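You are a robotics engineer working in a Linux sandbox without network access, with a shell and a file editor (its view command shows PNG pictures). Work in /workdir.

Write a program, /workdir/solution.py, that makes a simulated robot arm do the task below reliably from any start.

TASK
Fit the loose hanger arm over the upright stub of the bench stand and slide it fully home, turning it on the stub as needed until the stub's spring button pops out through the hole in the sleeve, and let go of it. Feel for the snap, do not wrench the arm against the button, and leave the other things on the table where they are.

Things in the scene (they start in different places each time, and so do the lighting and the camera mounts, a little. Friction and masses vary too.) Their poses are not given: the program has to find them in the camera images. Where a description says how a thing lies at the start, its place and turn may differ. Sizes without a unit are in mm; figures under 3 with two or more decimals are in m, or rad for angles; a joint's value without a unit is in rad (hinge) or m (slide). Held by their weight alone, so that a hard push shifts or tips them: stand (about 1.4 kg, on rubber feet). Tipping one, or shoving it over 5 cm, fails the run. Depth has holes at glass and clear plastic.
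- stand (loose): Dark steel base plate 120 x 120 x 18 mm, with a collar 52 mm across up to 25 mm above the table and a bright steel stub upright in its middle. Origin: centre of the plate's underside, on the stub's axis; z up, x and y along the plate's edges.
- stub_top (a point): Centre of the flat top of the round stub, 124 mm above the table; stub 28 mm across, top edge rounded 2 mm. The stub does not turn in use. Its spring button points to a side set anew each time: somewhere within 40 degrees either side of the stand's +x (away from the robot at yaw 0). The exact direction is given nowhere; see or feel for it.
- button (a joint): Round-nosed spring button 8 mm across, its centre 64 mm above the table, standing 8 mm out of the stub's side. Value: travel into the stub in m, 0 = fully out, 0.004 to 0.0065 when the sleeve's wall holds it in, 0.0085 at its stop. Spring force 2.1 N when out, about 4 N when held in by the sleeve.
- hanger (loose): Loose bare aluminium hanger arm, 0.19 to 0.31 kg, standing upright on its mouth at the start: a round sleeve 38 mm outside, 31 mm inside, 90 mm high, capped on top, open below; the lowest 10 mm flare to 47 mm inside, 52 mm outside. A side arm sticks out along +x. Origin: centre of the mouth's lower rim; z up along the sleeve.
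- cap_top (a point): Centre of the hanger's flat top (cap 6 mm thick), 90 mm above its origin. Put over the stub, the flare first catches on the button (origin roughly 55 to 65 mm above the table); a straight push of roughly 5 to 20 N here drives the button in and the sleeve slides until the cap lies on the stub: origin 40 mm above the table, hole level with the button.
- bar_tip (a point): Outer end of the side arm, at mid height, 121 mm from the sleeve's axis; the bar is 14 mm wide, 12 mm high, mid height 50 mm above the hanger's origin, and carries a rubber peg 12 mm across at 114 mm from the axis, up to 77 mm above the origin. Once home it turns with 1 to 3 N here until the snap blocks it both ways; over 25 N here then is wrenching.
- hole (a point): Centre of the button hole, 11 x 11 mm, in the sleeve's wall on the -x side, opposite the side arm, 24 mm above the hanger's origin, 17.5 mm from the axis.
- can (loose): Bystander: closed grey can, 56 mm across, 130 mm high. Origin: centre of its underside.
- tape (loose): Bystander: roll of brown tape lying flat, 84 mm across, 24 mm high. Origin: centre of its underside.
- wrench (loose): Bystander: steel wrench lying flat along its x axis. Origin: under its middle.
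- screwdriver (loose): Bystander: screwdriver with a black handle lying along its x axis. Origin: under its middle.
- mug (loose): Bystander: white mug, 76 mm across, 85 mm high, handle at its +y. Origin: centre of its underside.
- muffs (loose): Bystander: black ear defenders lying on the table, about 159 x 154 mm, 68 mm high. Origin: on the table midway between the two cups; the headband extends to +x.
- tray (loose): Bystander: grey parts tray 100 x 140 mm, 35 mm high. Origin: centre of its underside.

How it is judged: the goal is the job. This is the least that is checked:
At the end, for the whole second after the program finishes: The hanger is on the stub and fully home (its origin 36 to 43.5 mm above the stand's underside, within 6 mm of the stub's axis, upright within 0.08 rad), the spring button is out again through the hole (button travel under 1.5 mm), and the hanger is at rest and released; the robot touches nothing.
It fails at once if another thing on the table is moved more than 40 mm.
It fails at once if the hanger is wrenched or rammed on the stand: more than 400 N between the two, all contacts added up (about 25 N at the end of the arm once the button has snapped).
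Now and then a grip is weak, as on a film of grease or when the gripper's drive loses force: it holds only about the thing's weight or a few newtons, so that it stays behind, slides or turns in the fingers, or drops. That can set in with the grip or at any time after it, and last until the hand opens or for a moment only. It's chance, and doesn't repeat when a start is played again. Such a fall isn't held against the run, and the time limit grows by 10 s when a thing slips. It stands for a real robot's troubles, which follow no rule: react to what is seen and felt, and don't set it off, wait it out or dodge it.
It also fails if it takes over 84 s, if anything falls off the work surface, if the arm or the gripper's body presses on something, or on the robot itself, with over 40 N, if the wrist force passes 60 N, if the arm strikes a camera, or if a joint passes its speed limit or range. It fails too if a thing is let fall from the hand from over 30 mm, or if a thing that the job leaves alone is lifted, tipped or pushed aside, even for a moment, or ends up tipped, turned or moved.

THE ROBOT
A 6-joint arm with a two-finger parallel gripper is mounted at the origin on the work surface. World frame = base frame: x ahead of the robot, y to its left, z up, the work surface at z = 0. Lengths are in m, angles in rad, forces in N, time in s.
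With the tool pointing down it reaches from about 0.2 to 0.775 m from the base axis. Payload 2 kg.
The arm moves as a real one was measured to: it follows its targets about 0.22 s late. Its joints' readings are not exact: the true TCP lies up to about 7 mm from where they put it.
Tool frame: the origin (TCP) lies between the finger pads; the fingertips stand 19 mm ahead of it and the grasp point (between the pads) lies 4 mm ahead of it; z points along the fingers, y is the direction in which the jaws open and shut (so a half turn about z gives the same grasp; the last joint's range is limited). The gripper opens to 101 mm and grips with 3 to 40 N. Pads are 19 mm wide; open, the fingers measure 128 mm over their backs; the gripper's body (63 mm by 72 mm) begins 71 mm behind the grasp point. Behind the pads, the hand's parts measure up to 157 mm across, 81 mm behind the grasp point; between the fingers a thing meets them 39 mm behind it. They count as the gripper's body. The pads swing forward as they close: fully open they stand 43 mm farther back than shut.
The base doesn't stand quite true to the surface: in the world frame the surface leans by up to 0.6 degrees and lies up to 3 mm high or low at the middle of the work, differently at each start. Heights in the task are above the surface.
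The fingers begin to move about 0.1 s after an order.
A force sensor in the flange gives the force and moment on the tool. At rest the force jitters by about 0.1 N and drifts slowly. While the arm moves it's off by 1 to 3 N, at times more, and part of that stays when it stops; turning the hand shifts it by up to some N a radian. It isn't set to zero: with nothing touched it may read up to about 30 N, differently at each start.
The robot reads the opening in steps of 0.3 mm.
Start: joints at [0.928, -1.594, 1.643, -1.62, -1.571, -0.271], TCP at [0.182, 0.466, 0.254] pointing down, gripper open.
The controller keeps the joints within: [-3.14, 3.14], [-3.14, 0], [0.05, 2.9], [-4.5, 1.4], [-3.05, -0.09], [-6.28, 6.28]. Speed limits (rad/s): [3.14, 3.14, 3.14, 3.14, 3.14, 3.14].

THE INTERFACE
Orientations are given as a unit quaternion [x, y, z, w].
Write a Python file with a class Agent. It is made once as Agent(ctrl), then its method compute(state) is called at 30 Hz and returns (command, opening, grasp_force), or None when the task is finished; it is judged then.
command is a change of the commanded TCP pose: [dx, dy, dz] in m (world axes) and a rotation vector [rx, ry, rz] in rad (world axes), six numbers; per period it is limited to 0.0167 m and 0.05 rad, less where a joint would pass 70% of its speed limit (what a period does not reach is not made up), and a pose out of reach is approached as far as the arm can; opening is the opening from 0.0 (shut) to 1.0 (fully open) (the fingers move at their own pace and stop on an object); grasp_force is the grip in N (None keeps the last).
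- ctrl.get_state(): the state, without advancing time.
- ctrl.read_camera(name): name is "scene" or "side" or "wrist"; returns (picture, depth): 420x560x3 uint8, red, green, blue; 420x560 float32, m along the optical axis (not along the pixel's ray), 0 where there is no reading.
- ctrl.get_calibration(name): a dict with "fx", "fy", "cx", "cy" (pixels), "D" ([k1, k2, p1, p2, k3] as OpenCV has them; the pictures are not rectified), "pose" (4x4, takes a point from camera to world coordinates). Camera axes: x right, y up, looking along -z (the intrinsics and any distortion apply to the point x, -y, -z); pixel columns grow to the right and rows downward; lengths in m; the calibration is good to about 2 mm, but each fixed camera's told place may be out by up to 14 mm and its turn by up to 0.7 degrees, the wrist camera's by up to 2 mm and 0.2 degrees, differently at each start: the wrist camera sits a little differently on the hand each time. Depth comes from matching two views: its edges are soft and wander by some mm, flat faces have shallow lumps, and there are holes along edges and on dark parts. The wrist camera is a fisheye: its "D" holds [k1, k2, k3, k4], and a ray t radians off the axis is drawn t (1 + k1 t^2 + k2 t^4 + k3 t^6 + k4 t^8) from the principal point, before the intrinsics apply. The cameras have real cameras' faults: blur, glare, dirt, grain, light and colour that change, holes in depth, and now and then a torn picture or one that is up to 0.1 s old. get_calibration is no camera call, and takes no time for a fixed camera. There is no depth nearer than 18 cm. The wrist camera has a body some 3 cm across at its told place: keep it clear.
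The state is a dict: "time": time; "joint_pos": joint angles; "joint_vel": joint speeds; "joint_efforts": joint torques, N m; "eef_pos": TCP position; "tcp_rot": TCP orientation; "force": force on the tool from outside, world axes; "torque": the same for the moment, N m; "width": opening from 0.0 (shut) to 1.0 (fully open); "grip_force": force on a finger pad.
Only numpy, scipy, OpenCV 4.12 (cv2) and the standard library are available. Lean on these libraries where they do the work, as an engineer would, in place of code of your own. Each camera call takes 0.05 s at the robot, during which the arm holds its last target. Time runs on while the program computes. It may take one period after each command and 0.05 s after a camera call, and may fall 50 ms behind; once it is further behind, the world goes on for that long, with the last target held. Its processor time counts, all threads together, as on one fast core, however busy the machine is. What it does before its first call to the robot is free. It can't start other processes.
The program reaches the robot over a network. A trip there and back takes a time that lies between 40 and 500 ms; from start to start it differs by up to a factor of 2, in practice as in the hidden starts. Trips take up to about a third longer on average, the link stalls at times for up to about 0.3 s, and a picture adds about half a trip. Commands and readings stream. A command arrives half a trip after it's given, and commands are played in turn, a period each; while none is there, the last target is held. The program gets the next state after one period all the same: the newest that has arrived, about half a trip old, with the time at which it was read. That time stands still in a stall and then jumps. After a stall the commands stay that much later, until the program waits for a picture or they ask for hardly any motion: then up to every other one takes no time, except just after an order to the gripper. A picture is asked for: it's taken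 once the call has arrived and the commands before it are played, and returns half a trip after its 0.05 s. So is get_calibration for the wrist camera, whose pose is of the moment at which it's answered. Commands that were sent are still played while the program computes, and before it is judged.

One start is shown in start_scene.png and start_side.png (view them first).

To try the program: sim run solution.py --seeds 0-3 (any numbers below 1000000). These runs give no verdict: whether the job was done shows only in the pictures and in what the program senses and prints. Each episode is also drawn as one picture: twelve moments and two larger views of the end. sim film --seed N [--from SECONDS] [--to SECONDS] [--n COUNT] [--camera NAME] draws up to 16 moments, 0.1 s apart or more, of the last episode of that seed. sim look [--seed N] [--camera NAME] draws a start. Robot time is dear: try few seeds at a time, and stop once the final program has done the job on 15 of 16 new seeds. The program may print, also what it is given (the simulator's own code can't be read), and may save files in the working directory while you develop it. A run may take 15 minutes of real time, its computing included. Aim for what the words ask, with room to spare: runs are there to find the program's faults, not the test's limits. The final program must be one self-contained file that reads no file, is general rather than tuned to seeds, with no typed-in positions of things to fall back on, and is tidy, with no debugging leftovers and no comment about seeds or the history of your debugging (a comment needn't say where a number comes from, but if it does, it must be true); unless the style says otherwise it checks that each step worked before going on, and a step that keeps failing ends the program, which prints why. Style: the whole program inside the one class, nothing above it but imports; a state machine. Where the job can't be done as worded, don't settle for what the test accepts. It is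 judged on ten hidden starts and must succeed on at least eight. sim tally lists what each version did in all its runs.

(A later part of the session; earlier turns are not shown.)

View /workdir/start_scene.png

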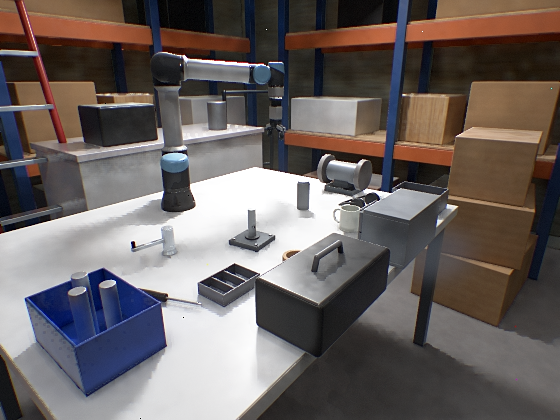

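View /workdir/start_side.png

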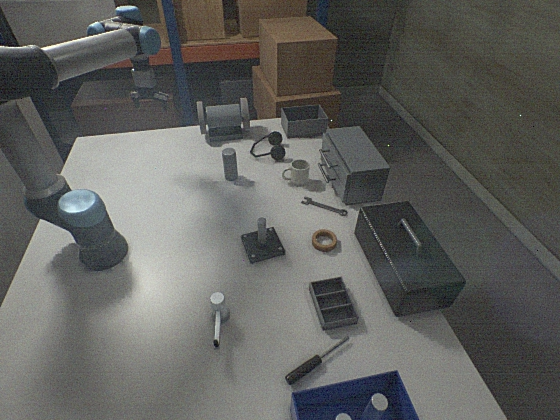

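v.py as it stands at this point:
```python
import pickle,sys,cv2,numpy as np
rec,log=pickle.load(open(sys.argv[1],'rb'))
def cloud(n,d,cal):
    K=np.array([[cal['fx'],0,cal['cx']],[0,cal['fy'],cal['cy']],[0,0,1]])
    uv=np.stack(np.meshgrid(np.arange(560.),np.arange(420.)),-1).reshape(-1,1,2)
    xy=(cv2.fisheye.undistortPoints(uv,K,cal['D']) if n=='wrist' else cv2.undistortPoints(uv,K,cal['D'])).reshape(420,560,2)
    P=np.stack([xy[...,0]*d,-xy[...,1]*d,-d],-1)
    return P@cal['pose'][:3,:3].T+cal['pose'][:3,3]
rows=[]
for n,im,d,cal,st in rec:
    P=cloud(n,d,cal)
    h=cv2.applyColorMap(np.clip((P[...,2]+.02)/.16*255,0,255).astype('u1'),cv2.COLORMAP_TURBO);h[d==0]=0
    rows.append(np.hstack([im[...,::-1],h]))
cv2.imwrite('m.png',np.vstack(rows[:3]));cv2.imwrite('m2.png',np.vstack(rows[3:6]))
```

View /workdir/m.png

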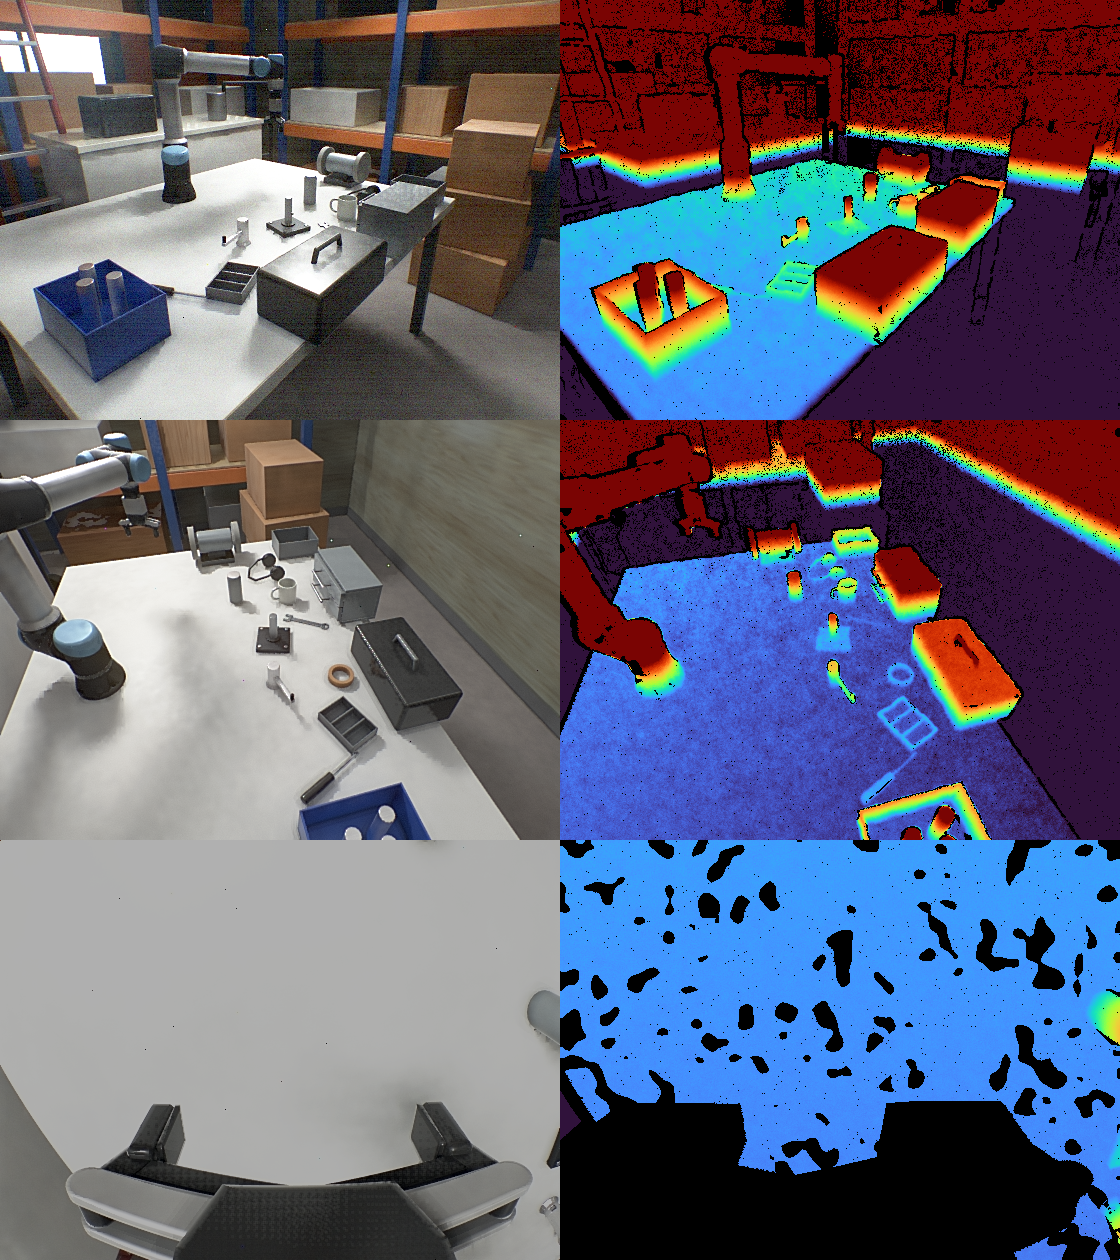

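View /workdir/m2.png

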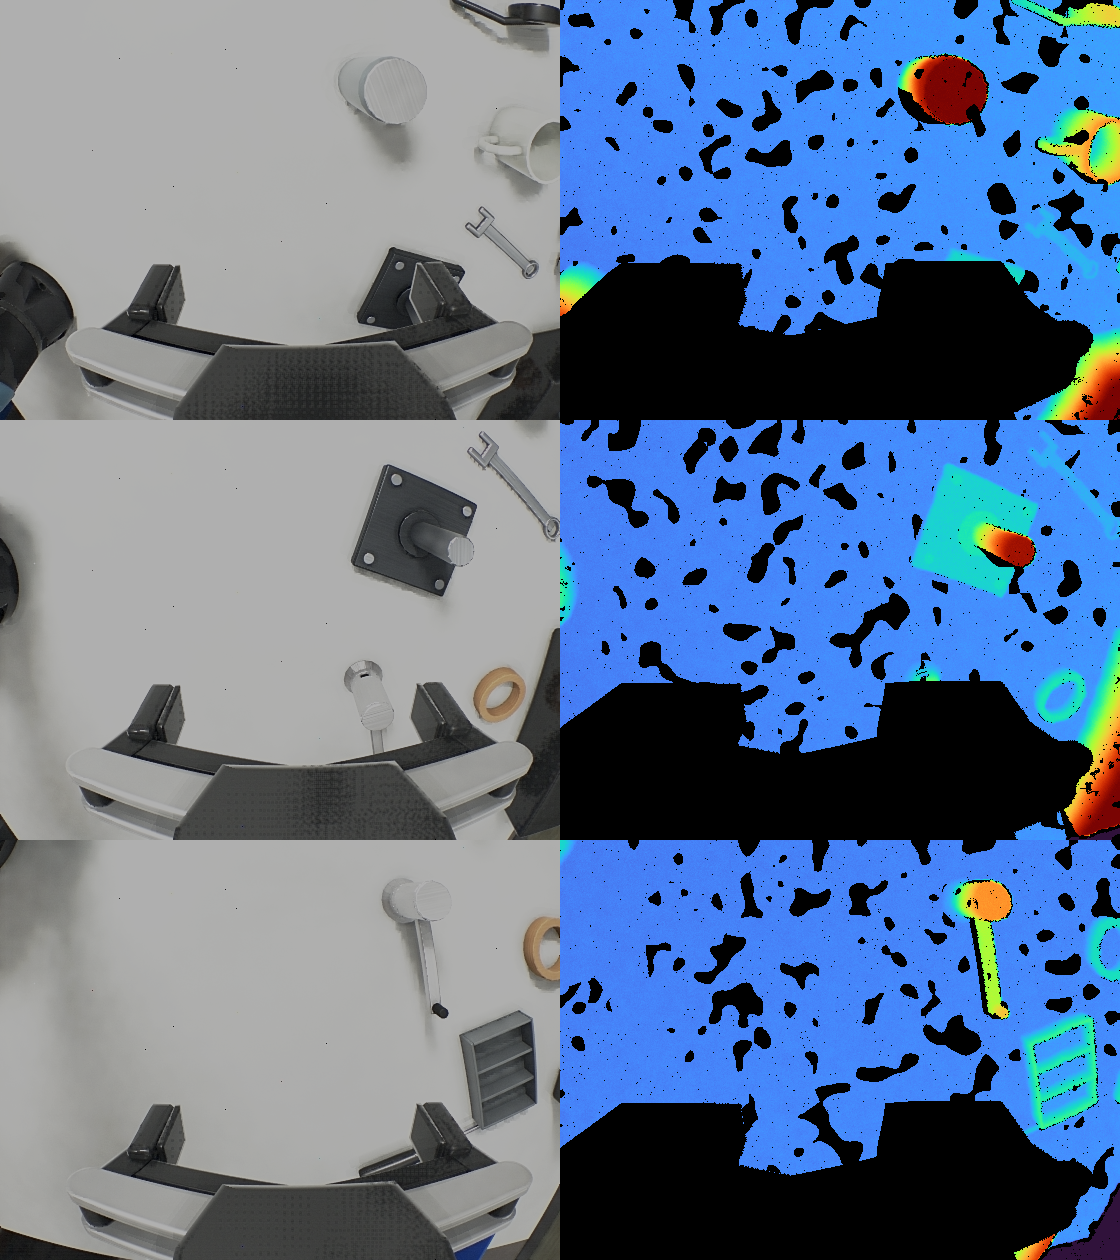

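```bash
cd /workdir; cat > probe0.py <<'E'
import numpy as np, pickle, os
class Agent:
    def __init__(s, ctrl): s.c=ctrl
    def compute(s,st):
        rec=[]
        for n in('scene','side','side'):
            im,d=s.c.read_camera(n); rec.append((n,im,d,s.c.get_calibration(n),s.c.get_state())); print(rec[-1][4]['time'],end=' ')
        k=len(os.listdir('data'))
        pickle.dump((rec,[]),open(f'data/f{os.getpid()}_{int(rec[0][1].sum())%9999}.pkl','wb'))
        return None
E
sim run probe0.py --seeds 1-8; ls data
```

```text
seed 1: ran (1.78 s)
  peaks (forces smoothed over 0.04 s; joint_speed as a share of its limit): {'wrist_N': 0.02, 'joint_speed': 0.0}
  printed:
    0.1333 0.2917 0.45 
seed 2: ran (1.8 s)
  peaks (forces smoothed over 0.04 s; joint_speed as a share of its limit): {'wrist_N': 0.03, 'joint_speed': 0.0}
  printed:
    0.125 0.2917 0.4583 
seed 3: ran (1.77 s)
  peaks (forces smoothed over 0.04 s; joint_speed as a share of its limit): {'wrist_N': 0.02, 'joint_speed': 0.0}
  printed:
    0.125 0.2833 0.4417 
seed 4: ran (1.87 s)
  peaks (forces smoothed over 0.04 s; joint_speed as a share of its limit): {'wrist_N': 0.02, 'joint_speed': 0.0}
  printed:
    0.15 0.3417 0.5333 
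seed 5: ran (1.86 s)
  peaks (forces smoothed over 0.04 s; joint_speed as a share of its limit): {'wrist_N': 0.03, 'joint_speed': 0.0}
  printed:
    0.1417 0.325 0.5167 
seed 6: ran (2.01 s)
  peaks (forces smoothed over 0.04 s; joint_speed as a share of its limit): {'wrist_N': 0.02, 'joint_speed': 0.0}
  printed:
    0.175 0.4083 0.65 
seed 7: ran (1.82 s)
  peaks (forces smoothed over 0.04 s; joint_speed as a share of its limit): {'wrist_N': 0.04, 'joint_speed': 0.0}
  printed:
    0.1333 0.3083 0.4833 
seed 8: ran (2.02 s)
  peaks (forces smoothed over 0.04 s; joint_speed as a share of its limit): {'wrist_N': 0.02, 'joint_speed': 0.0}
  printed:
    0.1833 0.425 0.6583 
8 run
f2122_3689.pkl
f2127_2909.pkl
f2128_2392.pkl
f2130_3288.pkl
f2791_4717.pkl
f2794_512.pkl
f2797_2835.pkl
f2800_2552.pkl
p0.pkl
```

```bash
cd /workdir; cat > u.py <<'E'
import pickle,sys,cv2,numpy as np,glob
def cloud(n,d,cal):
    K=np.array([[cal['fx'],0,cal['cx']],[0,cal['fy'],cal['cy']],[0,0,1]])
    uv=np.stack(np.meshgrid(np.arange(560.),np.arange(420.)),-1).reshape(-1,1,2)
    xy=(cv2.fisheye.undistortPoints(uv,K,cal['D']) if n=='wrist' else cv2.undistortPoints(uv,K,cal['D'])).reshape(420,560,2)
    P=np.stack([xy[...,0]*d,-xy[...,1]*d,-d],-1)
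    return P@cal['pose'][:3,:3].T+cal['pose'][:3,3]
def plane(P):
    A=np.c_[P[:,:2],np.ones(len(P))];k=abs(P[:,2]-np.median(P[:,2]))<.02
    for t in(.01,.006,.004,.004):
        c=np.linalg.lstsq(A[k],P[k,2],rcond=None)[0];k=abs(A@c-P[:,2])<t
    return c
E
cat > v2.py <<'E'
from u import *
T=[]
for f in sorted(glob.glob('data/*.pkl')):
    rec,_=pickle.load(open(f,'rb'));r=[]
    for n,im,d,cal,st in rec[:2]:
        P=cloud(n,d,cal)[d>0];P=P[(P[:,0]>.15)&(P[:,0]<.85)&(abs(P[:,1])<.5)&(P[:,2]<.2)&(P[:,2]>-.05)]
        c=plane(P);print(n,c.round(4));P[:,2]-=P[:,:2]@c[:2]+c[2]
        H=np.full((250,176),-1.);np.maximum.at(H,(((.5-P[:,1])/.004).astype(int),((P[:,0]-.15)/.004).astype(int)),P[:,2])
        h=cv2.applyColorMap(np.clip(H/.14*255,0,255).astype('u1'),cv2.COLORMAP_TURBO);h[H<-.5]=0;r.append(h)
    T.append(np.hstack(r))
cv2.imwrite('m.png',cv2.resize(np.vstack([np.hstack(T[i:i+3]) for i in(0,3,6)]),None,fx=1.6,fy=1.6,interpolation=0))
E
python3 v2.py
```

View /workdir/m.png

```text
scene [-0.0044  0.0054 -0.0028]
side [-0.0124 -0.002   0.0018]
scene [-0.0007  0.0172  0.0056]
side [ 0.0105  0.0117 -0.0051]
scene [-0.0131 -0.001   0.0228]
side [-0.0118  0.0028  0.0041]
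scene [ 0.0121 -0.0004 -0.0175]
side [ 0.0142 -0.0074 -0.0227]
scene [-0.0038  0.0028  0.0021]
side [0.004  0.0142 0.003 ]
scene [-0.0033  0.0038  0.0116]
side [0.0018 0.0007 0.0071]
scene [-0.0015  0.0104  0.011 ]
side [0.0045 0.009  0.0001]
scene [ 0.0049 -0.0097 -0.0172]
side [-0.0061 -0.0067  0.0007]
scene [-0.0048  0.015   0.025 ]
side [-0.0095  0.0101  0.0005]
```

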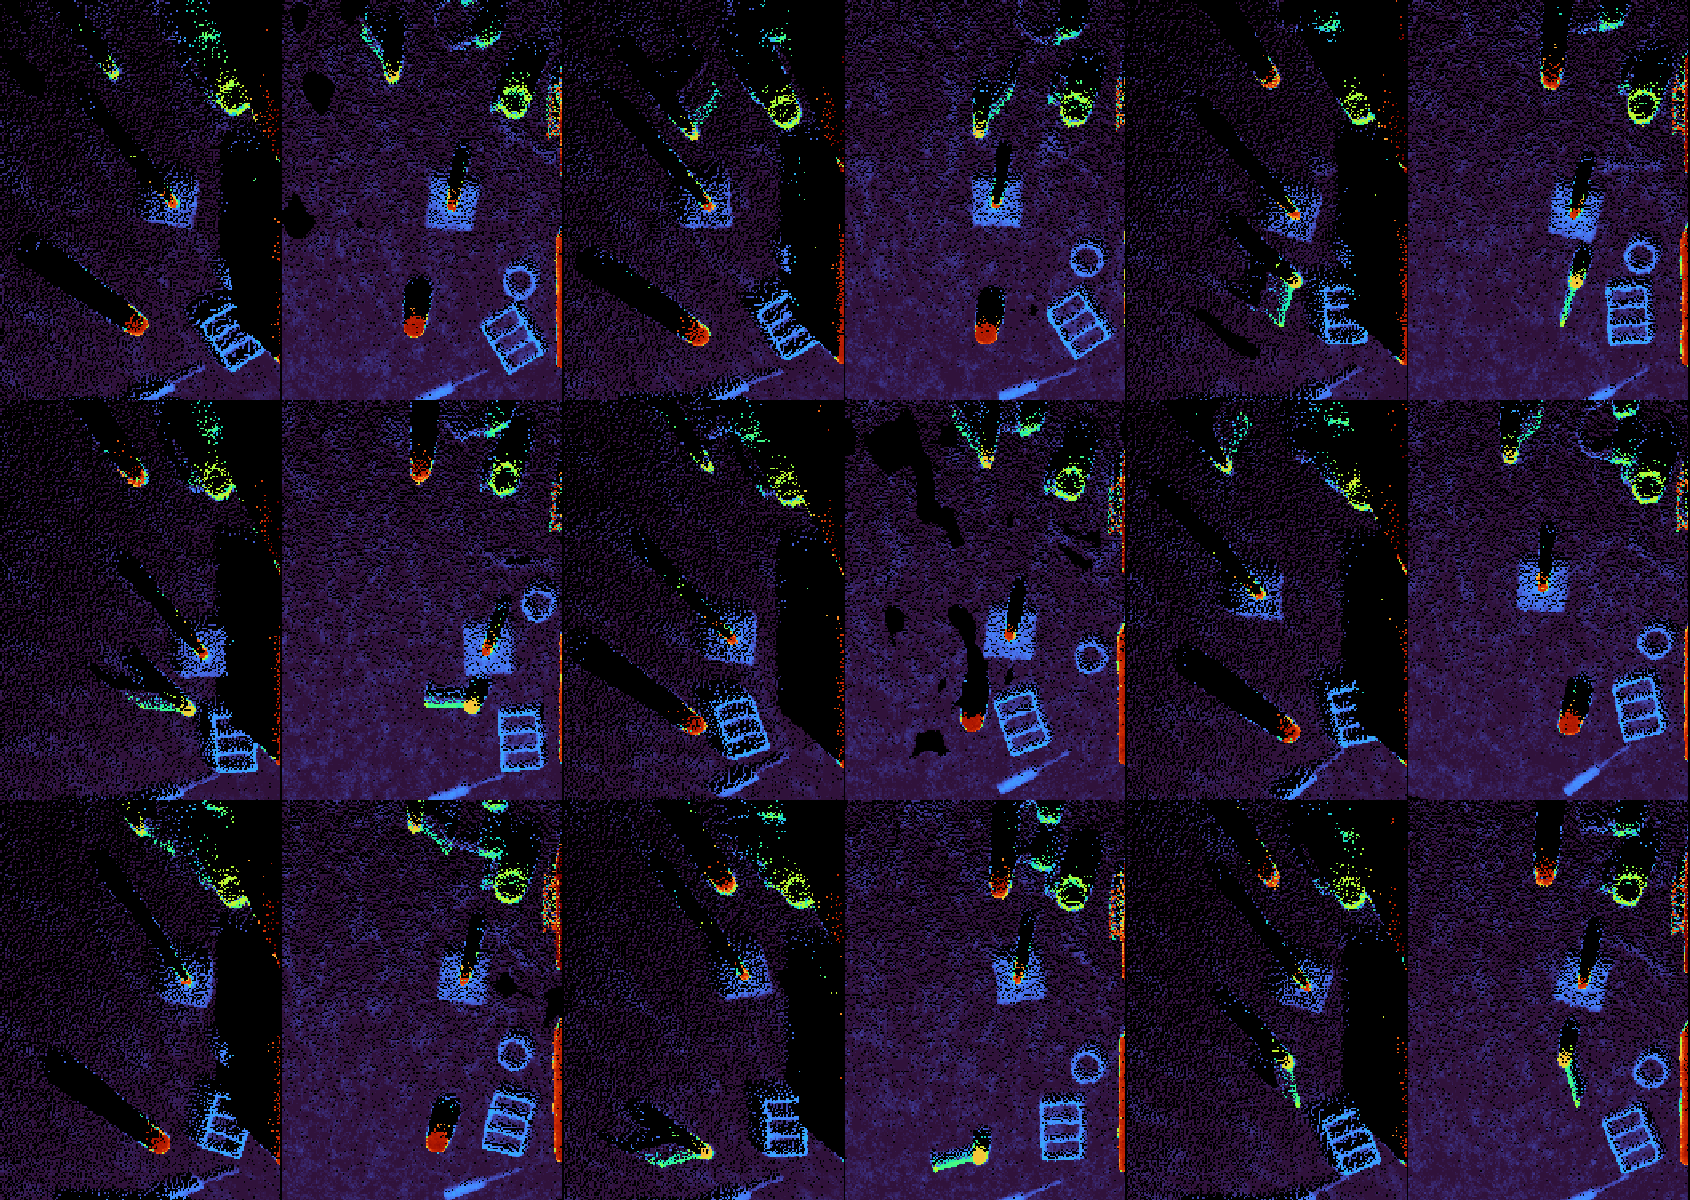

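```bash
cd /workdir; cat > v3.py <<'E'
from u import *
from scipy import ndimage as ni
rec,_=pickle.load(open('data/p0.pkl','rb'))
for n,im,d,cal,st in rec[3:]:
    P=cloud(n,d,cal);Q=P[d>0];c=plane(Q);print(c)
    h=P[...,2]-P[...,:2]@c[:2]-c[2]
    for lo,hi in((.118,.14),(.084,.096),(.05,.06)):
        L,k=ni.label((h>lo)&(h<hi)&(d>0))
        for i in range(1,k+1):
            if (L==i).sum()>200: print(lo,(L==i).sum(),P[L==i].mean(0).round(4),np.median(h[L==i]))
E
python3 v3.py
```

```text
[0.00841668 0.00501863 0.00478164]
0.118 3198 [0.4995 0.3215 0.1393] 0.1294160222334155
0.118 883 [ 0.8656 -0.1315  0.1385] 0.1286994555225791
0.084 279 [ 0.8513 -0.0942  0.1012] 0.08985723845502563
0.05 203 [0.6841 0.4213 0.068 ] 0.05552254851784124
0.05 293 [0.7375 0.2673 0.0676] 0.055208606698546214
0.05 395 [ 0.8521 -0.1332  0.0663] 0.05504732565804767
[ 0.00704812 -0.00051499  0.00478488]
0.118 697 [0.5941 0.0413 0.1324] 0.1238016474262167
0.118 1314 [ 0.8633 -0.3352  0.1379] 0.12862725064087985
0.084 302 [ 0.8436 -0.2514  0.1008] 0.08981383374750025
0.05 320 [ 0.8428 -0.2042  0.0658] 0.055138615087623785
[ 0.00348795 -0.0046518   0.00420814]
0.084 1141 [ 0.5495 -0.1515  0.0959] 0.08936551996010561
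0.05 1090 [ 0.5663 -0.2156  0.0619] 0.05501952293327787
```

```bash
cd /workdir; cat > probe2.py <<'E'
import numpy as np, pickle, time, os
from scipy.spatial.transform import Rotation as R
def down(y): return R.from_euler('z',y)*R.from_euler('x',np.pi)
class Agent:
    def __init__(s, ctrl):
        s.c=ctrl; s.g=None; s.rec=[]; s.log=[]; s.o=1.0; s.f=40; s.tag=''
    def snap(s,n='wrist'):
        im,d=s.c.read_camera(n); cal=s.c.get_calibration(n)
        s.rec.append((n,im,d,cal,s.c.get_state()))
    def move(s,p,r,v=0.3,w=1.2,wait=20):
        p=np.array(p,float)
        p0,r0=s.p.copy(),s.r
        rv=(r*r0.inv()).as_rotvec()
        n=int(max(np.linalg.norm(p-p0)/v*1.5,np.linalg.norm(rv)/w*1.5,0.3)*30)
        last=0
        for i in range(1,n+1):
            u=i/n;u=u*u*(3-2*u)
            yield np.r_[(p-p0)*(u-last),rv*(u-last)]
            last=u
        s.p,s.r=np.array(p),r
        yield from s.wait(wait)
    def wait(s,n):
        for i in range(n): yield np.zeros(6)
    def run(s):
        st=s.st
        s.p=np.array(st['eef_pos']); s.r=R.from_quat(st['tcp_rot'])
        S=np.array([.594,.0413]);H=np.array([.5495,-.1515]);a=np.arctan2(-.2156+.1515,.5663-.5495)
        def over(c,y,z,off): return [c[0]-off*np.cos(y),c[1]-off*np.sin(y),z]
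        for y,off,z in((np.pi/2,.06,.2),(0,.04,.19),(0,.0,.19)):
            yield from s.move(over(S,y,z,off),down(y)); s.snap(); s.snap()
        y=a+np.pi/2
        for off,z in((.07,.17),(.03,.17)):
            yield from s.move(over(H,y,z,off),down(y)); s.snap()
        s.o=.7
        yield from s.move([*H,.15],down(y)); s.snap()
        yield from s.move([*H,.006+.078],down(y),v=.1); s.snap()
        s.o=0; s.tag='grip'
        yield from s.wait(45); s.snap(); s.tag='lift'
        yield from s.move([*H,.24],down(y),v=.2); s.snap(); s.snap('side'); s.tag='carry'
        yield from s.move([*S,.24],down(-np.pi/2),v=.2); s.snap(); s.snap('side')
        yield from s.move(over(S,-np.pi/2,.24,.06),down(-np.pi/2),v=.2); s.snap()
        yield from s.move([*H,.24],down(y),v=.2)
        yield from s.move([*H,.085],down(y),v=.2); s.o=1
        yield from s.wait(30)
        pickle.dump((s.rec,s.log),open(f'data/q0.pkl','wb'))
    def compute(s,st):
        s.st=st; s.log.append(dict(st,tag=s.tag))
        if s.g is None: s.g=s.run()
        try: c=next(s.g)
        except StopIteration: return None
        return c,s.o,s.f
E
sim run probe2.py --seeds 0
cat > v.py <<'E'
from u import *
rec,log=pickle.load(open(sys.argv[1],'rb'))
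rows=[]
for i in map(int,sys.argv[2:]):
    n,im,d,cal,st=rec[i]
    P=cloud(n,d,cal)
    h=cv2.applyColorMap(np.clip((P[...,2]+.02)/.26*255,0,255).astype('u1'),cv2.COLORMAP_TURBO);h[d==0]=0
    rows.append(np.vstack([im[...,::-1],h]))
while len(rows)%3 and len(rows)>3: rows.append(rows[0]*0)
cv2.imwrite('m.png',np.vstack([np.hstack(rows[i:i+3]) for i in range(0,len(rows),3)]))
E
python3 v.py data/q0.pkl 0 2 4 6 7 8; cp m.png m2.png;python3 v.py data/q0.pkl 9 10 11 13 15 14
```

View /workdir/m2.png

View /workdir/m.png

```text
seed 0: ran (30.81 s)
  peaks (forces smoothed over 0.04 s; joint_speed as a share of its limit): {'wrist_N': 3.7, 'joint_speed': 0.47}
seed 0 drawn, picture: /workdir/pics/film_10_0.png
1 run
```

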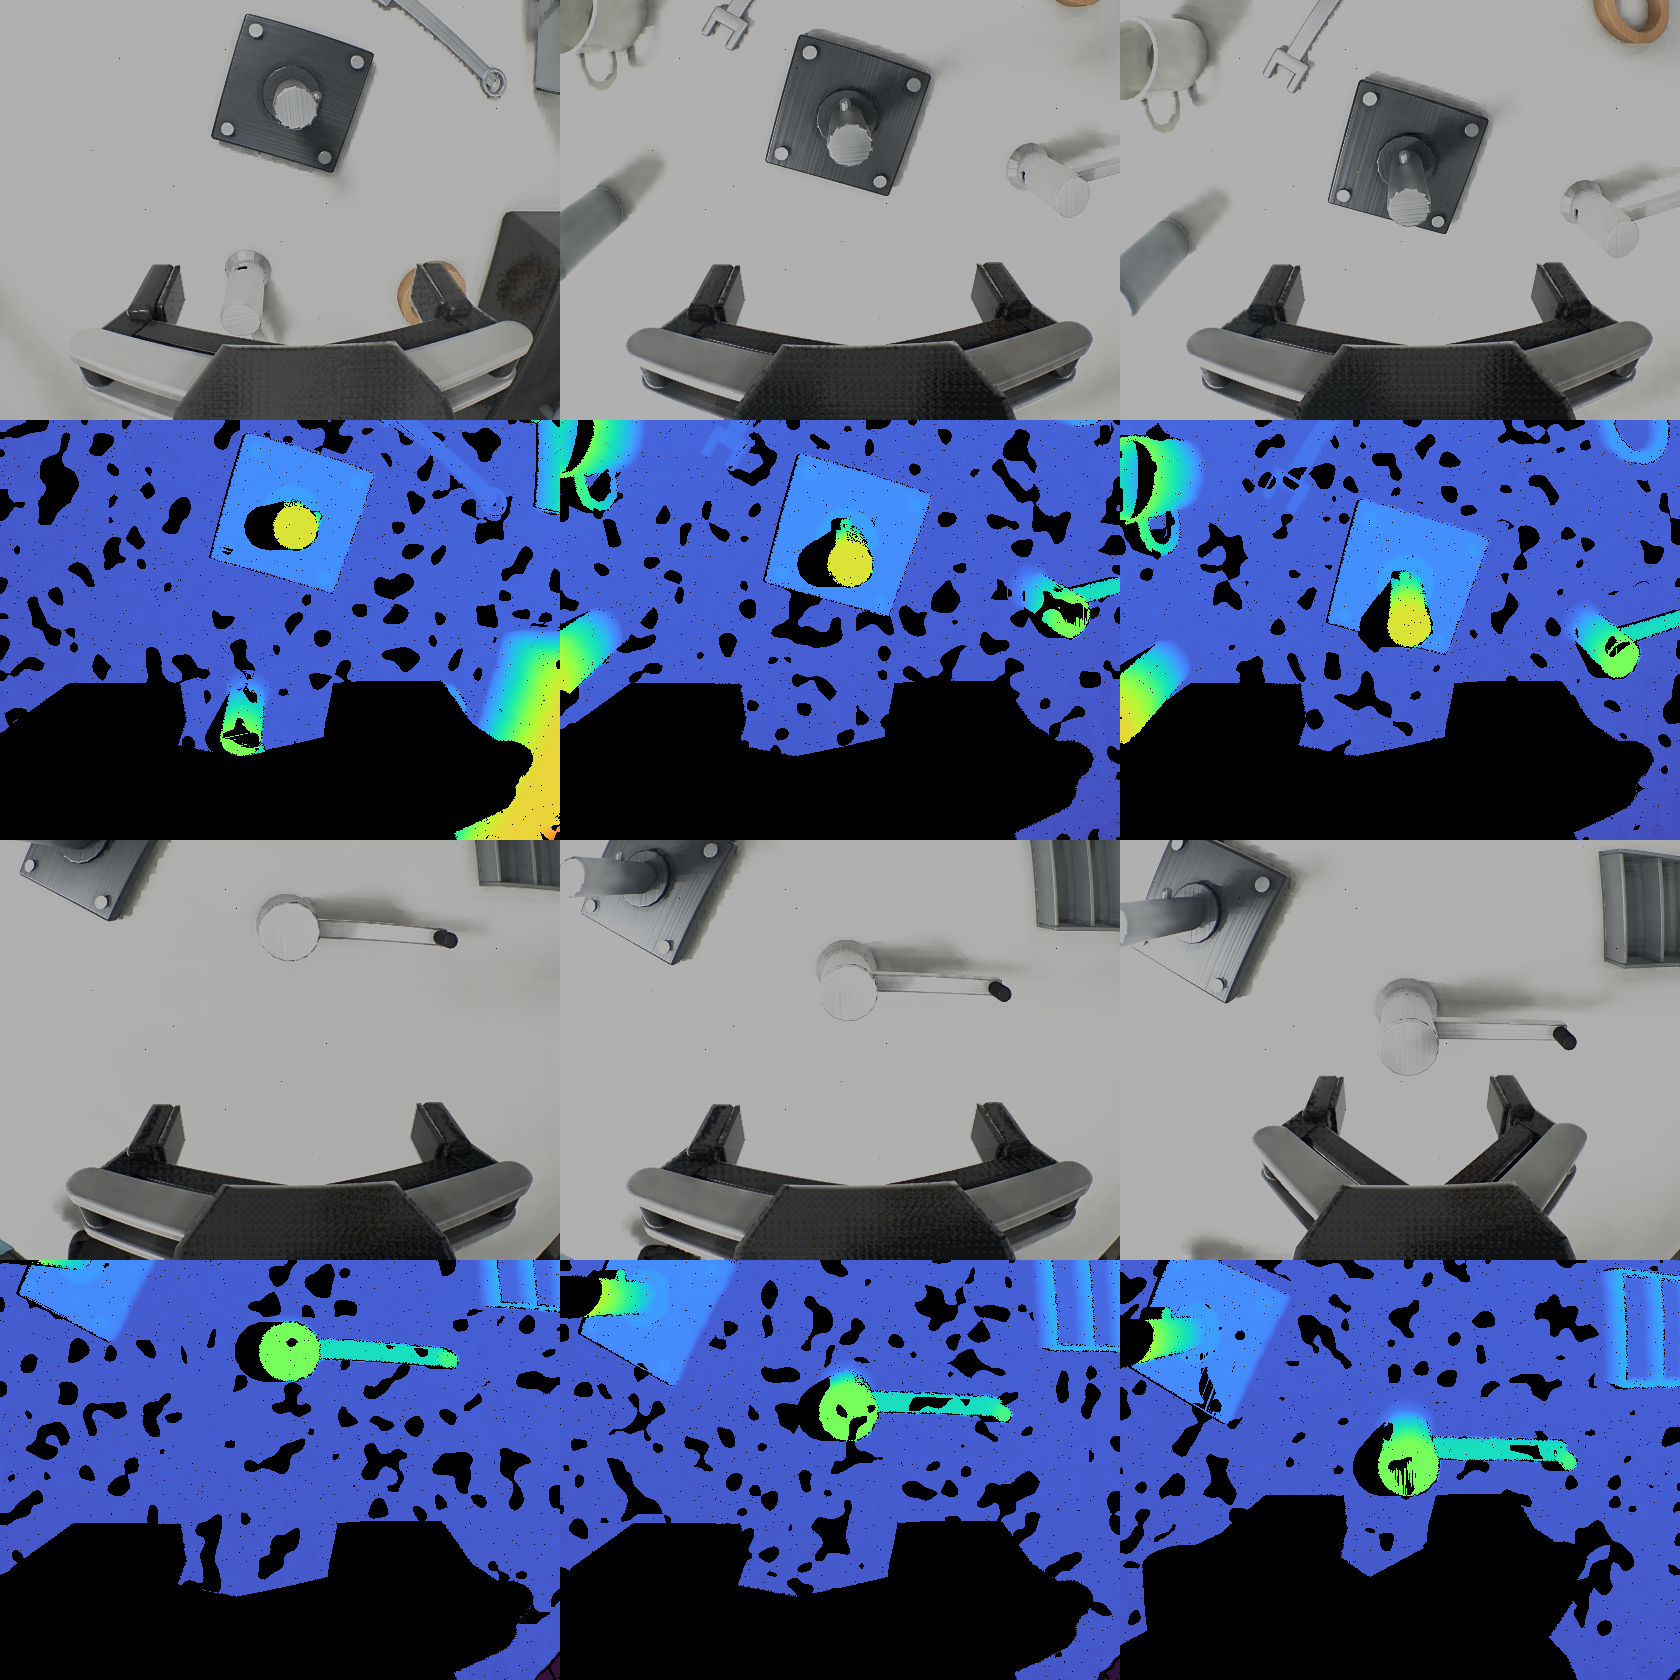

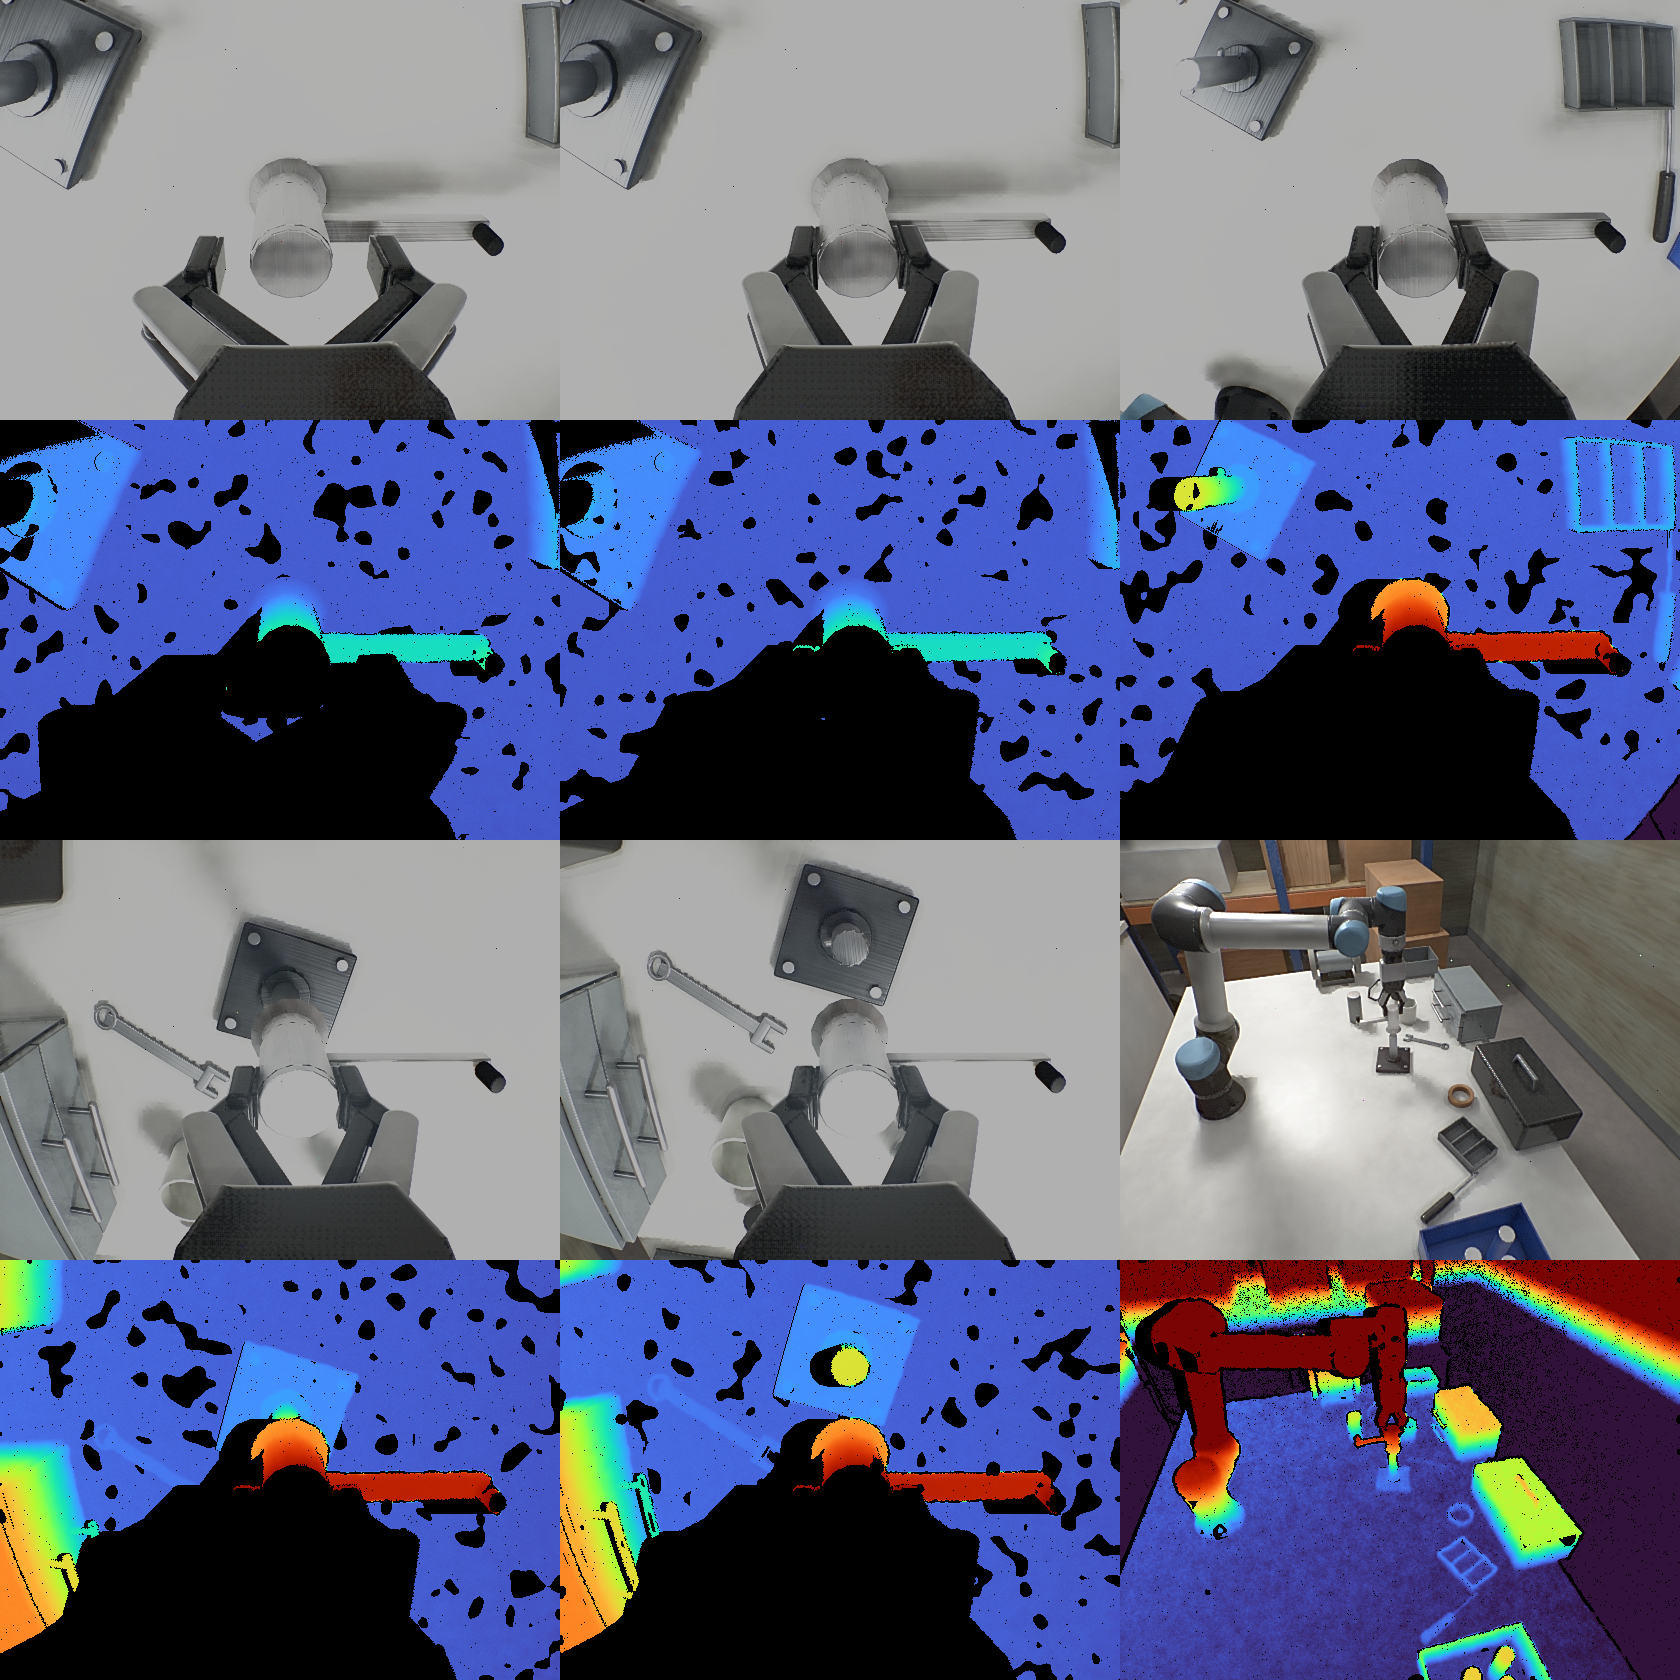

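```bash
cd /workdir; cat > v4.py <<'E'
from u import *
from scipy.spatial.transform import Rotation as R
from scipy.optimize import least_squares
import time
np.set_printoptions(suppress=True,precision=2,linewidth=150)
rec,log=pickle.load(open('data/q0.pkl','rb'))
def box(a,b): return np.hypot(np.maximum(a,0),np.maximum(b,0))+np.minimum(np.maximum(a,b),0)
def hs(p):
    x,y,z=p.T;r=np.hypot(x,y)
    sl=box((r-.019-np.clip(.01-z,0,.01)*.7)*np.where(z<.01,.82,1),abs(z-.045)-.045)
    bar=box(box(abs(y)-.007,abs(z-.05)-.006),abs(x-.069)-.052)
    peg=box(np.hypot(x-.114,y)-.006,abs(z-.066)-.011)
    return np.minimum(np.minimum(sl,bar),peg)
for i,(n,im,d,cal,st) in enumerate(rec):
    if n!='wrist':continue
    T=np.eye(4);T[:3,:3]=R.from_quat(st['tcp_rot']).as_matrix();T[:3,3]=st['eef_pos']
    C=np.linalg.inv(T)@cal['pose']
    if i in(0,6):print(C[:3,3]*1000,C[:3,:3].round(3))
    P=cloud(n,d,cal);Q=P[d>0];c=plane(Q[::7]);h=P[...,2]-P[...,:2]@c[:2]-c[2]
    print(i,'plane',c[:2]*1000,(c@[.58,-.05,1])*1000,'std',np.std(h[(d>0)&(abs(h)<.005)])*1000)
    k=(d>0)&(np.hypot(P[...,0]-.594,P[...,1]-.041)<.025)&(abs(h-.124)<.004)
    if k.sum()>300:
        ct,r=cv2.minEnclosingCircle((P[k][:,:2]*1000).astype('f4'));hull=cv2.convexHull((P[k][:,:2]*1000).astype('f4'));m=cv2.moments(hull)
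        print('   stub',P[k].mean(0)*1000,np.array([m['m10'],m['m01']])/m['m00'],np.sqrt(m['m00']/np.pi),np.median(h[k])*1000)
    if i>=6:
        if i<11: r0=R.from_euler('z',-1.315);t0=np.array([.5495,-.1515,.007])
        else: r0=R.from_matrix(T[:3,:3])*rel[0];t0=T[:3,3]+T[:3,:3]@rel[1]
        Q=P[(d>0)&(h>.004)];Q=Q[abs(hs(r0.inv().apply(Q-t0)))<.008]
        t=time.time()
        f=lambda x:hs((R.from_rotvec(x[3:])*r0).inv().apply(Q-t0-x[:3]))
        s=least_squares(f,np.zeros(6),loss='cauchy',f_scale=.001,x_scale=[1,1,1,15,15,15],diff_step=None)
        r1=R.from_rotvec(s.x[3:])*r0;t1=t0+s.x[:3]
        rl=(R.from_matrix(T[:3,:3]).inv()*r1,T[:3,:3].T@(t1-T[:3,3]))
        if i==10: rel=rl
        print('   hanger',len(Q),t1*1000,(t1+r1.apply([0,0,.09]))*1000,r1.as_euler('xyz',degrees=True),'tool',rl[1]*1000,rl[0].as_euler('xyz',degrees=True),np.median(abs(s.fun))*1000,round(time.time()-t,3))
for s in log[::12]: print(round(s['time'],2),s['tag'],s['eef_pos']*1000,s['force'],s['torque']*100,round(s['width']*101,1),round(s['grip_force'],1))
E
python3 v4.py
```

```text
[  87.21   -6.19 -153.61] [[ 0.    0.92  0.39]
 [ 1.   -0.   -0.  ]
 [-0.    0.39 -0.92]]
0 plane [ 7.57 -0.47] 8.45399693591371 std 0.8786844756936728
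   stub [596.96  42.68 132.4 ] [597.02  42.36] 13.14343859151631 123.91131381839273
1 plane [ 7.6  -0.25] 8.464969603190063 std 0.8801128209487411
   stub [596.92  42.49 132.39] [596.95  42.18] 13.033554006551245 123.84293458003363
2 plane [8.71 3.54] 8.53190924919366 std 0.8430189140093729
   stub [595.03  41.6  132.8 ] [594.17  41.64] 13.257487366855687 123.89640122714194
3 plane [8.61 3.59] 8.519028478479413 std 0.846608570386276
   stub [595.    41.56 132.75] [594.36  41.47] 13.318000367028391 123.86200582116406
4 plane [8.8  3.59] 8.456574826288298 std 0.8730437384319273
   stub [595.61  41.85 132.58] [594.44  41.62] 13.508955244724472 123.75846411536851
5 plane [9.01 3.66] 8.438979203909613 std 0.8735537611888218
   stub [595.48  41.63 132.68] [594.37  41.59] 13.43687290320324 123.92050441501013
[  87.21   -6.19 -153.61] [[ 0.    0.92  0.39]
 [ 1.   -0.   -0.  ]
 [-0.    0.39 -0.92]]
6 plane [ 6.09 -0.73] 7.644251287012812 std 0.8659148582029913
   hanger 5244 [ 550.91 -151.48    7.04] [ 549.18 -151.73   97.03] [  1.1   -0.11 -75.82] tool [ 71.35   0.35 162.95] [-178.9     0.11   90.5 ] 0.5257287640744691 0.096
7 plane [ 7.17 -0.44] 7.821815573712967 std 0.957592980286057
   hanger 5199 [ 551.29 -150.7     7.11] [ 549.53 -151.01   97.09] [  1.13  -0.08 -76.21] tool [ 31.97  -0.32 162.88] [-178.87    0.08   90.9 ] 0.4532437098476198 0.051
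8 plane [ 7.35 -0.22] 7.749577951412337 std 0.9798507953801018
   hanger 6622 [ 551.12 -150.31    7.08] [ 549.83 -150.69   97.07] [  0.86   0.04 -75.99] tool [  1.9   -0.73 142.93] [-179.14   -0.04   90.68] 0.4063122290635626 0.062
9 plane [6.5 0.1] 7.461989484160253 std 0.7749340593918571
   hanger 6861 [ 551.32 -150.19    7.05] [ 549.78 -150.77   97.03] [  1.04   0.12 -76.  ] tool [ 2.09 -0.8  76.96] [-178.96   -0.12   90.69] 0.32801646179013344 0.068
10 plane [6.44 0.12] 7.469450803909897 std 0.7732375650042057
   hanger 6766 [ 551.58 -151.73    7.67] [ 550.76 -154.36   97.63] [  0.92   1.5  -75.8 ] tool [ 1.82  0.55 76.57] [-179.11   -1.53   90.48] 0.33757795903096177 0.07
11 plane [ 7.39 -0.18] 8.194255841004448 std 1.094548560364635
   stub [595.43  39.14 131.86] [595.21  39.23] 13.064398854294687 123.71503357303449
   hanger 6906 [ 551.06 -151.47  163.19] [ 550.71 -154.32  253.14] [  0.67   1.71 -75.73] tool [ 1.66  0.51 76.49] [-179.3    -1.68   90.42] 0.3692946943916614 0.049
13 plane [12.12  2.86] 8.637888661482311 std 0.9127422925219497
   hanger 6950 [593.35  39.55 163.19] [590.85  40.68 253.14] [  0.71   1.6  179.52] tool [ 1.78  0.47 76.51] [-179.29   -1.64   90.48] 0.36194504632045943 0.051
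15 plane [12.5   3.99] 8.69072122969092 std 0.9416861270853097
   stub [593.35  44.47 133.06] [593.3   44.85] 12.772600057825953 123.86753988069232
   hanger 6656 [593.33  99.38 163.1 ] [590.94 100.87 253.06] [  0.94   1.53 179.6 ] tool [ 1.91  0.49 76.59] [-179.06   -1.57   90.4 ] 0.3486208565154124 0.048
0.0  [181.64 465.83 253.99] [ 2.58  4.69 -7.84] [ 11.62 -15.17  -5.11] 101.1 0.0
0.37  [184.45 462.55 253.62] [ 1.73  5.65 -7.56] [14.89 -9.96 -4.26] 101.1 0.0
0.77  [211.85 430.86 250.15] [ 0.37  4.93 -6.61] [ 16.4  -10.32  -4.83] 101.1 0.0
1.17  [265.74 368.5  243.2 ] [ 2.18  5.09 -8.59] [16.05 -9.55 -3.81] 101.1 0.0
1.57  [336.24 286.58 234.02] [ 0.62  5.28 -7.84] [ 14.21 -11.8   -4.22] 101.1 0.0
1.97  [413.14 196.43 223.95] [ 2.26  4.16 -8.19] [ 12.08 -12.65  -4.47] 101.1 0.0
2.37  [486.75 109.41 214.45] [ 0.03  5.02 -8.47] [ 10.78 -11.01  -4.92] 101.1 0.0
2.77  [547.22  37.39 206.46] [ 1.57  6.39 -9.07] [ 11.17 -11.41  -3.74] 101.1 0.0
3.17  [584.68  -7.47 201.29] [ 0.05  4.71 -8.52] [  7.95 -14.62  -4.71] 101.1 0.0
3.57  [593.61 -18.25 200.02] [-0.19  4.95 -7.83] [13.09 -9.12 -3.15] 101.1 0.0
4.42  [594.   -18.69 200.  ] [-0.15  5.18 -7.97] [13.38 -6.57 -5.86] 101.1 0.0
4.83  [591.44 -14.85 199.34] [ 1.15  4.7  -8.46] [  9.78 -10.93  -4.5 ] 101.1 0.0
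5.22  [582.62  -1.58 197.15] [ 4.17  3.49 -7.82] [  6.24 -17.94  -5.03] 101.1 0.0
5.62  [570.72  16.3  194.19] [ 4.99  3.51 -7.97] [  1.73 -24.02  -5.05] 101.1 0.0
6.03  [559.95  32.43 191.5 ] [ 6.84  1.73 -7.19] [ -4.59 -22.2   -7.43] 101.1 0.0
6.42  [554.53  40.52 190.15] [ 6.8  -0.08 -8.26] [ -8.64 -23.14  -6.38] 101.1 0.0
6.83  [554.01  41.28 190.01] [ 7.38  0.13 -7.88] [ -8.7  -23.36  -5.86] 101.1 0.0
7.69  [567.1   41.3  190.34] [ 6.11  0.49 -7.57] [ -9.06 -17.83  -7.42] 101.1 0.0
8.09  [592.75  41.28 189.98] [ 7.16  0.47 -7.73] [ -8.13 -24.02  -7.11] 101.1 0.0
8.95  [593.87  41.01 189.96] [ 6.47  0.14 -7.77] [ -3.4  -24.44  -6.56] 101.1 0.0
9.35  [572.91   0.52 186.28] [ 8.18  0.95 -8.24] [ -0.06 -28.48  -8.19] 101.1 0.0
9.75  [524.39 -91.62 177.63] [ 6.99  0.49 -7.87] [ -5.34 -24.43  -7.01] 101.1 0.0
10.15  [ 487.22 -159.97  170.95] [ 6.77  1.91 -8.53] [-14.65 -17.33  -5.16] 101.1 0.0
10.55  [ 481.96 -168.96  170.03] [ 6.96  1.97 -7.82] [ -4.23 -22.62  -5.94] 101.1 0.0
11.19  [ 494.42 -166.15  170.22] [ 5.28  1.97 -8.4 ] [ -5.92 -15.72  -5.9 ] 101.1 0.0
11.59  [ 519.26 -159.44  169.99] [ 6.58  1.79 -7.67] [ -4.77 -25.1   -7.38] 101.1 0.0
12.22  [ 520.9  -159.03  169.79] [ 6.17  1.55 -7.49] [ -4.88 -16.77  -7.3 ] 99.2 0.0
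12.62  [ 545.71 -152.52  152.55] [ 6.68  1.67 -7.99] [ -2.98 -25.72  -4.48] 70.6 0.0
13.26  [ 549.48 -151.51  150.01] [ 6.92  1.36 -7.68] [ -6.58 -22.43  -7.54] 70.6 0.0
13.66  [ 549.57 -151.54  144.1 ] [ 6.68  1.14 -7.49] [ -4.28 -23.96  -7.13] 70.6 0.0
14.06  [ 549.64 -151.58  111.03] [ 6.57  2.54 -7.34] [ -3.88 -21.23  -4.76] 70.6 0.0
14.46  [ 549.47 -151.49   86.22] [ 6.84  1.19 -8.  ] [ -5.87 -23.4   -8.04] 70.6 0.0
14.86  [ 549.49 -151.5    84.06] [ 6.64  1.34 -7.88] [ -4.86 -22.67  -6.92] 70.6 0.0
15.49 grip [ 549.5  -151.42   84.  ] [ 6.25  2.5  -7.43] [ 22.07 -13.84  -5.32] 42.5 0.3
15.89 grip [ 549.64 -151.63   84.24] [ 6.81  1.1  -5.42] [-15.54 -19.09  -7.8 ] 37.1 37.1
16.29 grip [ 549.64 -151.63   84.24] [ 6.63  1.18 -5.44] [-18.81 -19.52  -8.29] 37.1 37.1
16.93 lift [ 549.64 -151.63   84.24] [ 6.79  1.18 -5.44] [-17.47 -19.55  -7.38] 37.1 37.1
17.32 lift [ 549.3  -151.39  100.2 ] [  6.15   1.75 -11.95] [ -2.29 -23.9   -6.4 ] 37.1 37.5
17.73 lift [ 549.94 -151.74  166.85] [  5.53   1.54 -11.39] [ -2.16 -22.15  -6.75] 37.1 37.5
18.12 lift [ 549.79 -151.64  228.41] [  6.58   1.59 -10.83] [ -2.92 -23.5   -6.61] 37.1 37.5
18.52 lift [ 549.4  -151.43  239.32] [  6.81   1.21 -10.72] [ -2.76 -22.08  -5.82] 37.1 37.5
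19.31 carry [ 549.46 -151.06  239.69] [  6.4    1.13 -11.25] [ -5.76 -21.58  -6.52] 37.1 37.5
19.71 carry [ 552.96 -136.1   239.69] [  6.74  -0.05 -10.94] [ -8.94 -23.4   -6.57] 37.1 37.5
20.11 carry [561.73 -98.65 239.7 ] [  8.26  -3.17 -11.02] [-13.7  -23.15  -6.79] 37.1 37.5
20.51 carry [573.07 -49.85 239.71] [  5.57  -4.63 -11.31] [-18.74 -21.29  -6.54] 37.1 37.5
20.91 carry [584.    -2.31 239.72] [  4.75  -6.62 -12.07] [-21.23 -13.07  -7.71] 37.1 37.5
21.31 carry [591.62  31.26 239.7 ] [  2.34  -6.46 -11.43] [-18.48  -8.77  -5.9 ] 37.1 37.5
21.71 carry [593.77  40.88 239.7 ] [  2.4   -7.02 -11.31] [-22.01  -6.85  -4.23] 37.1 37.5
22.5 carry [593.88  41.33 239.7 ] [  2.59  -6.87 -10.96] [-25.    -6.43  -4.71] 37.1 37.5
22.9 carry [594.17  77.37 239.71] [  2.39  -5.86 -10.65] [-11.75  -9.15  -7.74] 37.1 37.5
23.3 carry [593.89 100.42 239.69] [  2.37  -6.69 -10.73] [-19.81  -7.19  -3.82] 37.1 37.5
23.93 carry [593.84 101.04 239.69] [  2.73  -6.83 -11.14] [-18.37  -6.97  -4.96] 37.1 37.5
24.33 carry [590.87  84.11 239.66] [  2.98  -6.68 -10.18] [-14.6  -10.85  -6.04] 37.1 37.5
24.73 carry [582.8   36.85 239.73] [  3.61  -5.8  -11.01] [-17.7  -14.18  -5.37] 37.1 37.5
25.13 carry [571.8  -26.62 239.78] [  6.57  -3.99 -10.9 ] [-14.62 -22.34  -5.01] 37.1 37.5
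25.53 carry [560.6  -89.67 239.71] [  7.8   -2.12 -11.61] [-13.88 -23.34  -6.19] 37.1 37.5
25.93 carry [ 552.29 -135.73  239.69] [  7.1    0.5  -10.62] [ -9.23 -21.65  -7.98] 37.1 37.5
26.33 carry [ 549.52 -150.64  239.69] [  6.85   1.43 -11.02] [ -2.63 -22.1   -7.67] 37.1 37.5
26.73 carry [ 549.38 -151.4   239.7 ] [  6.53   1.55 -11.03] [ -1.24 -22.76  -5.67] 37.1 37.5
27.13 carry [ 549.38 -151.43  225.2 ] [  6.95   1.5  -11.09] [ -1.04 -22.6   -7.37] 37.1 37.5
27.53 carry [ 549.83 -151.67  189.17] [ 7.46  1.56 -9.79] [ -1.73 -22.26  -6.26] 37.1 37.5
27.93 carry [ 549.77 -151.64  116.03] [  5.93   0.29 -11.48] [ -2.68 -21.62  -5.39] 37.1 37.5
28.33 carry [ 549.3  -151.38   86.25] [  6.87   1.82 -10.6 ] [ -1.78 -23.71  -6.86] 37.1 37.5
28.73 carry [ 549.49 -151.49   85.01] [ 7.06  1.9  -7.56] [ -3.57 -23.61  -6.76] 51.8 0.0
29.13 carry [ 549.5 -151.5   85. ] [ 6.88  1.7  -7.57] [ -1.49 -25.47  -7.34] 97.3 0.0
```

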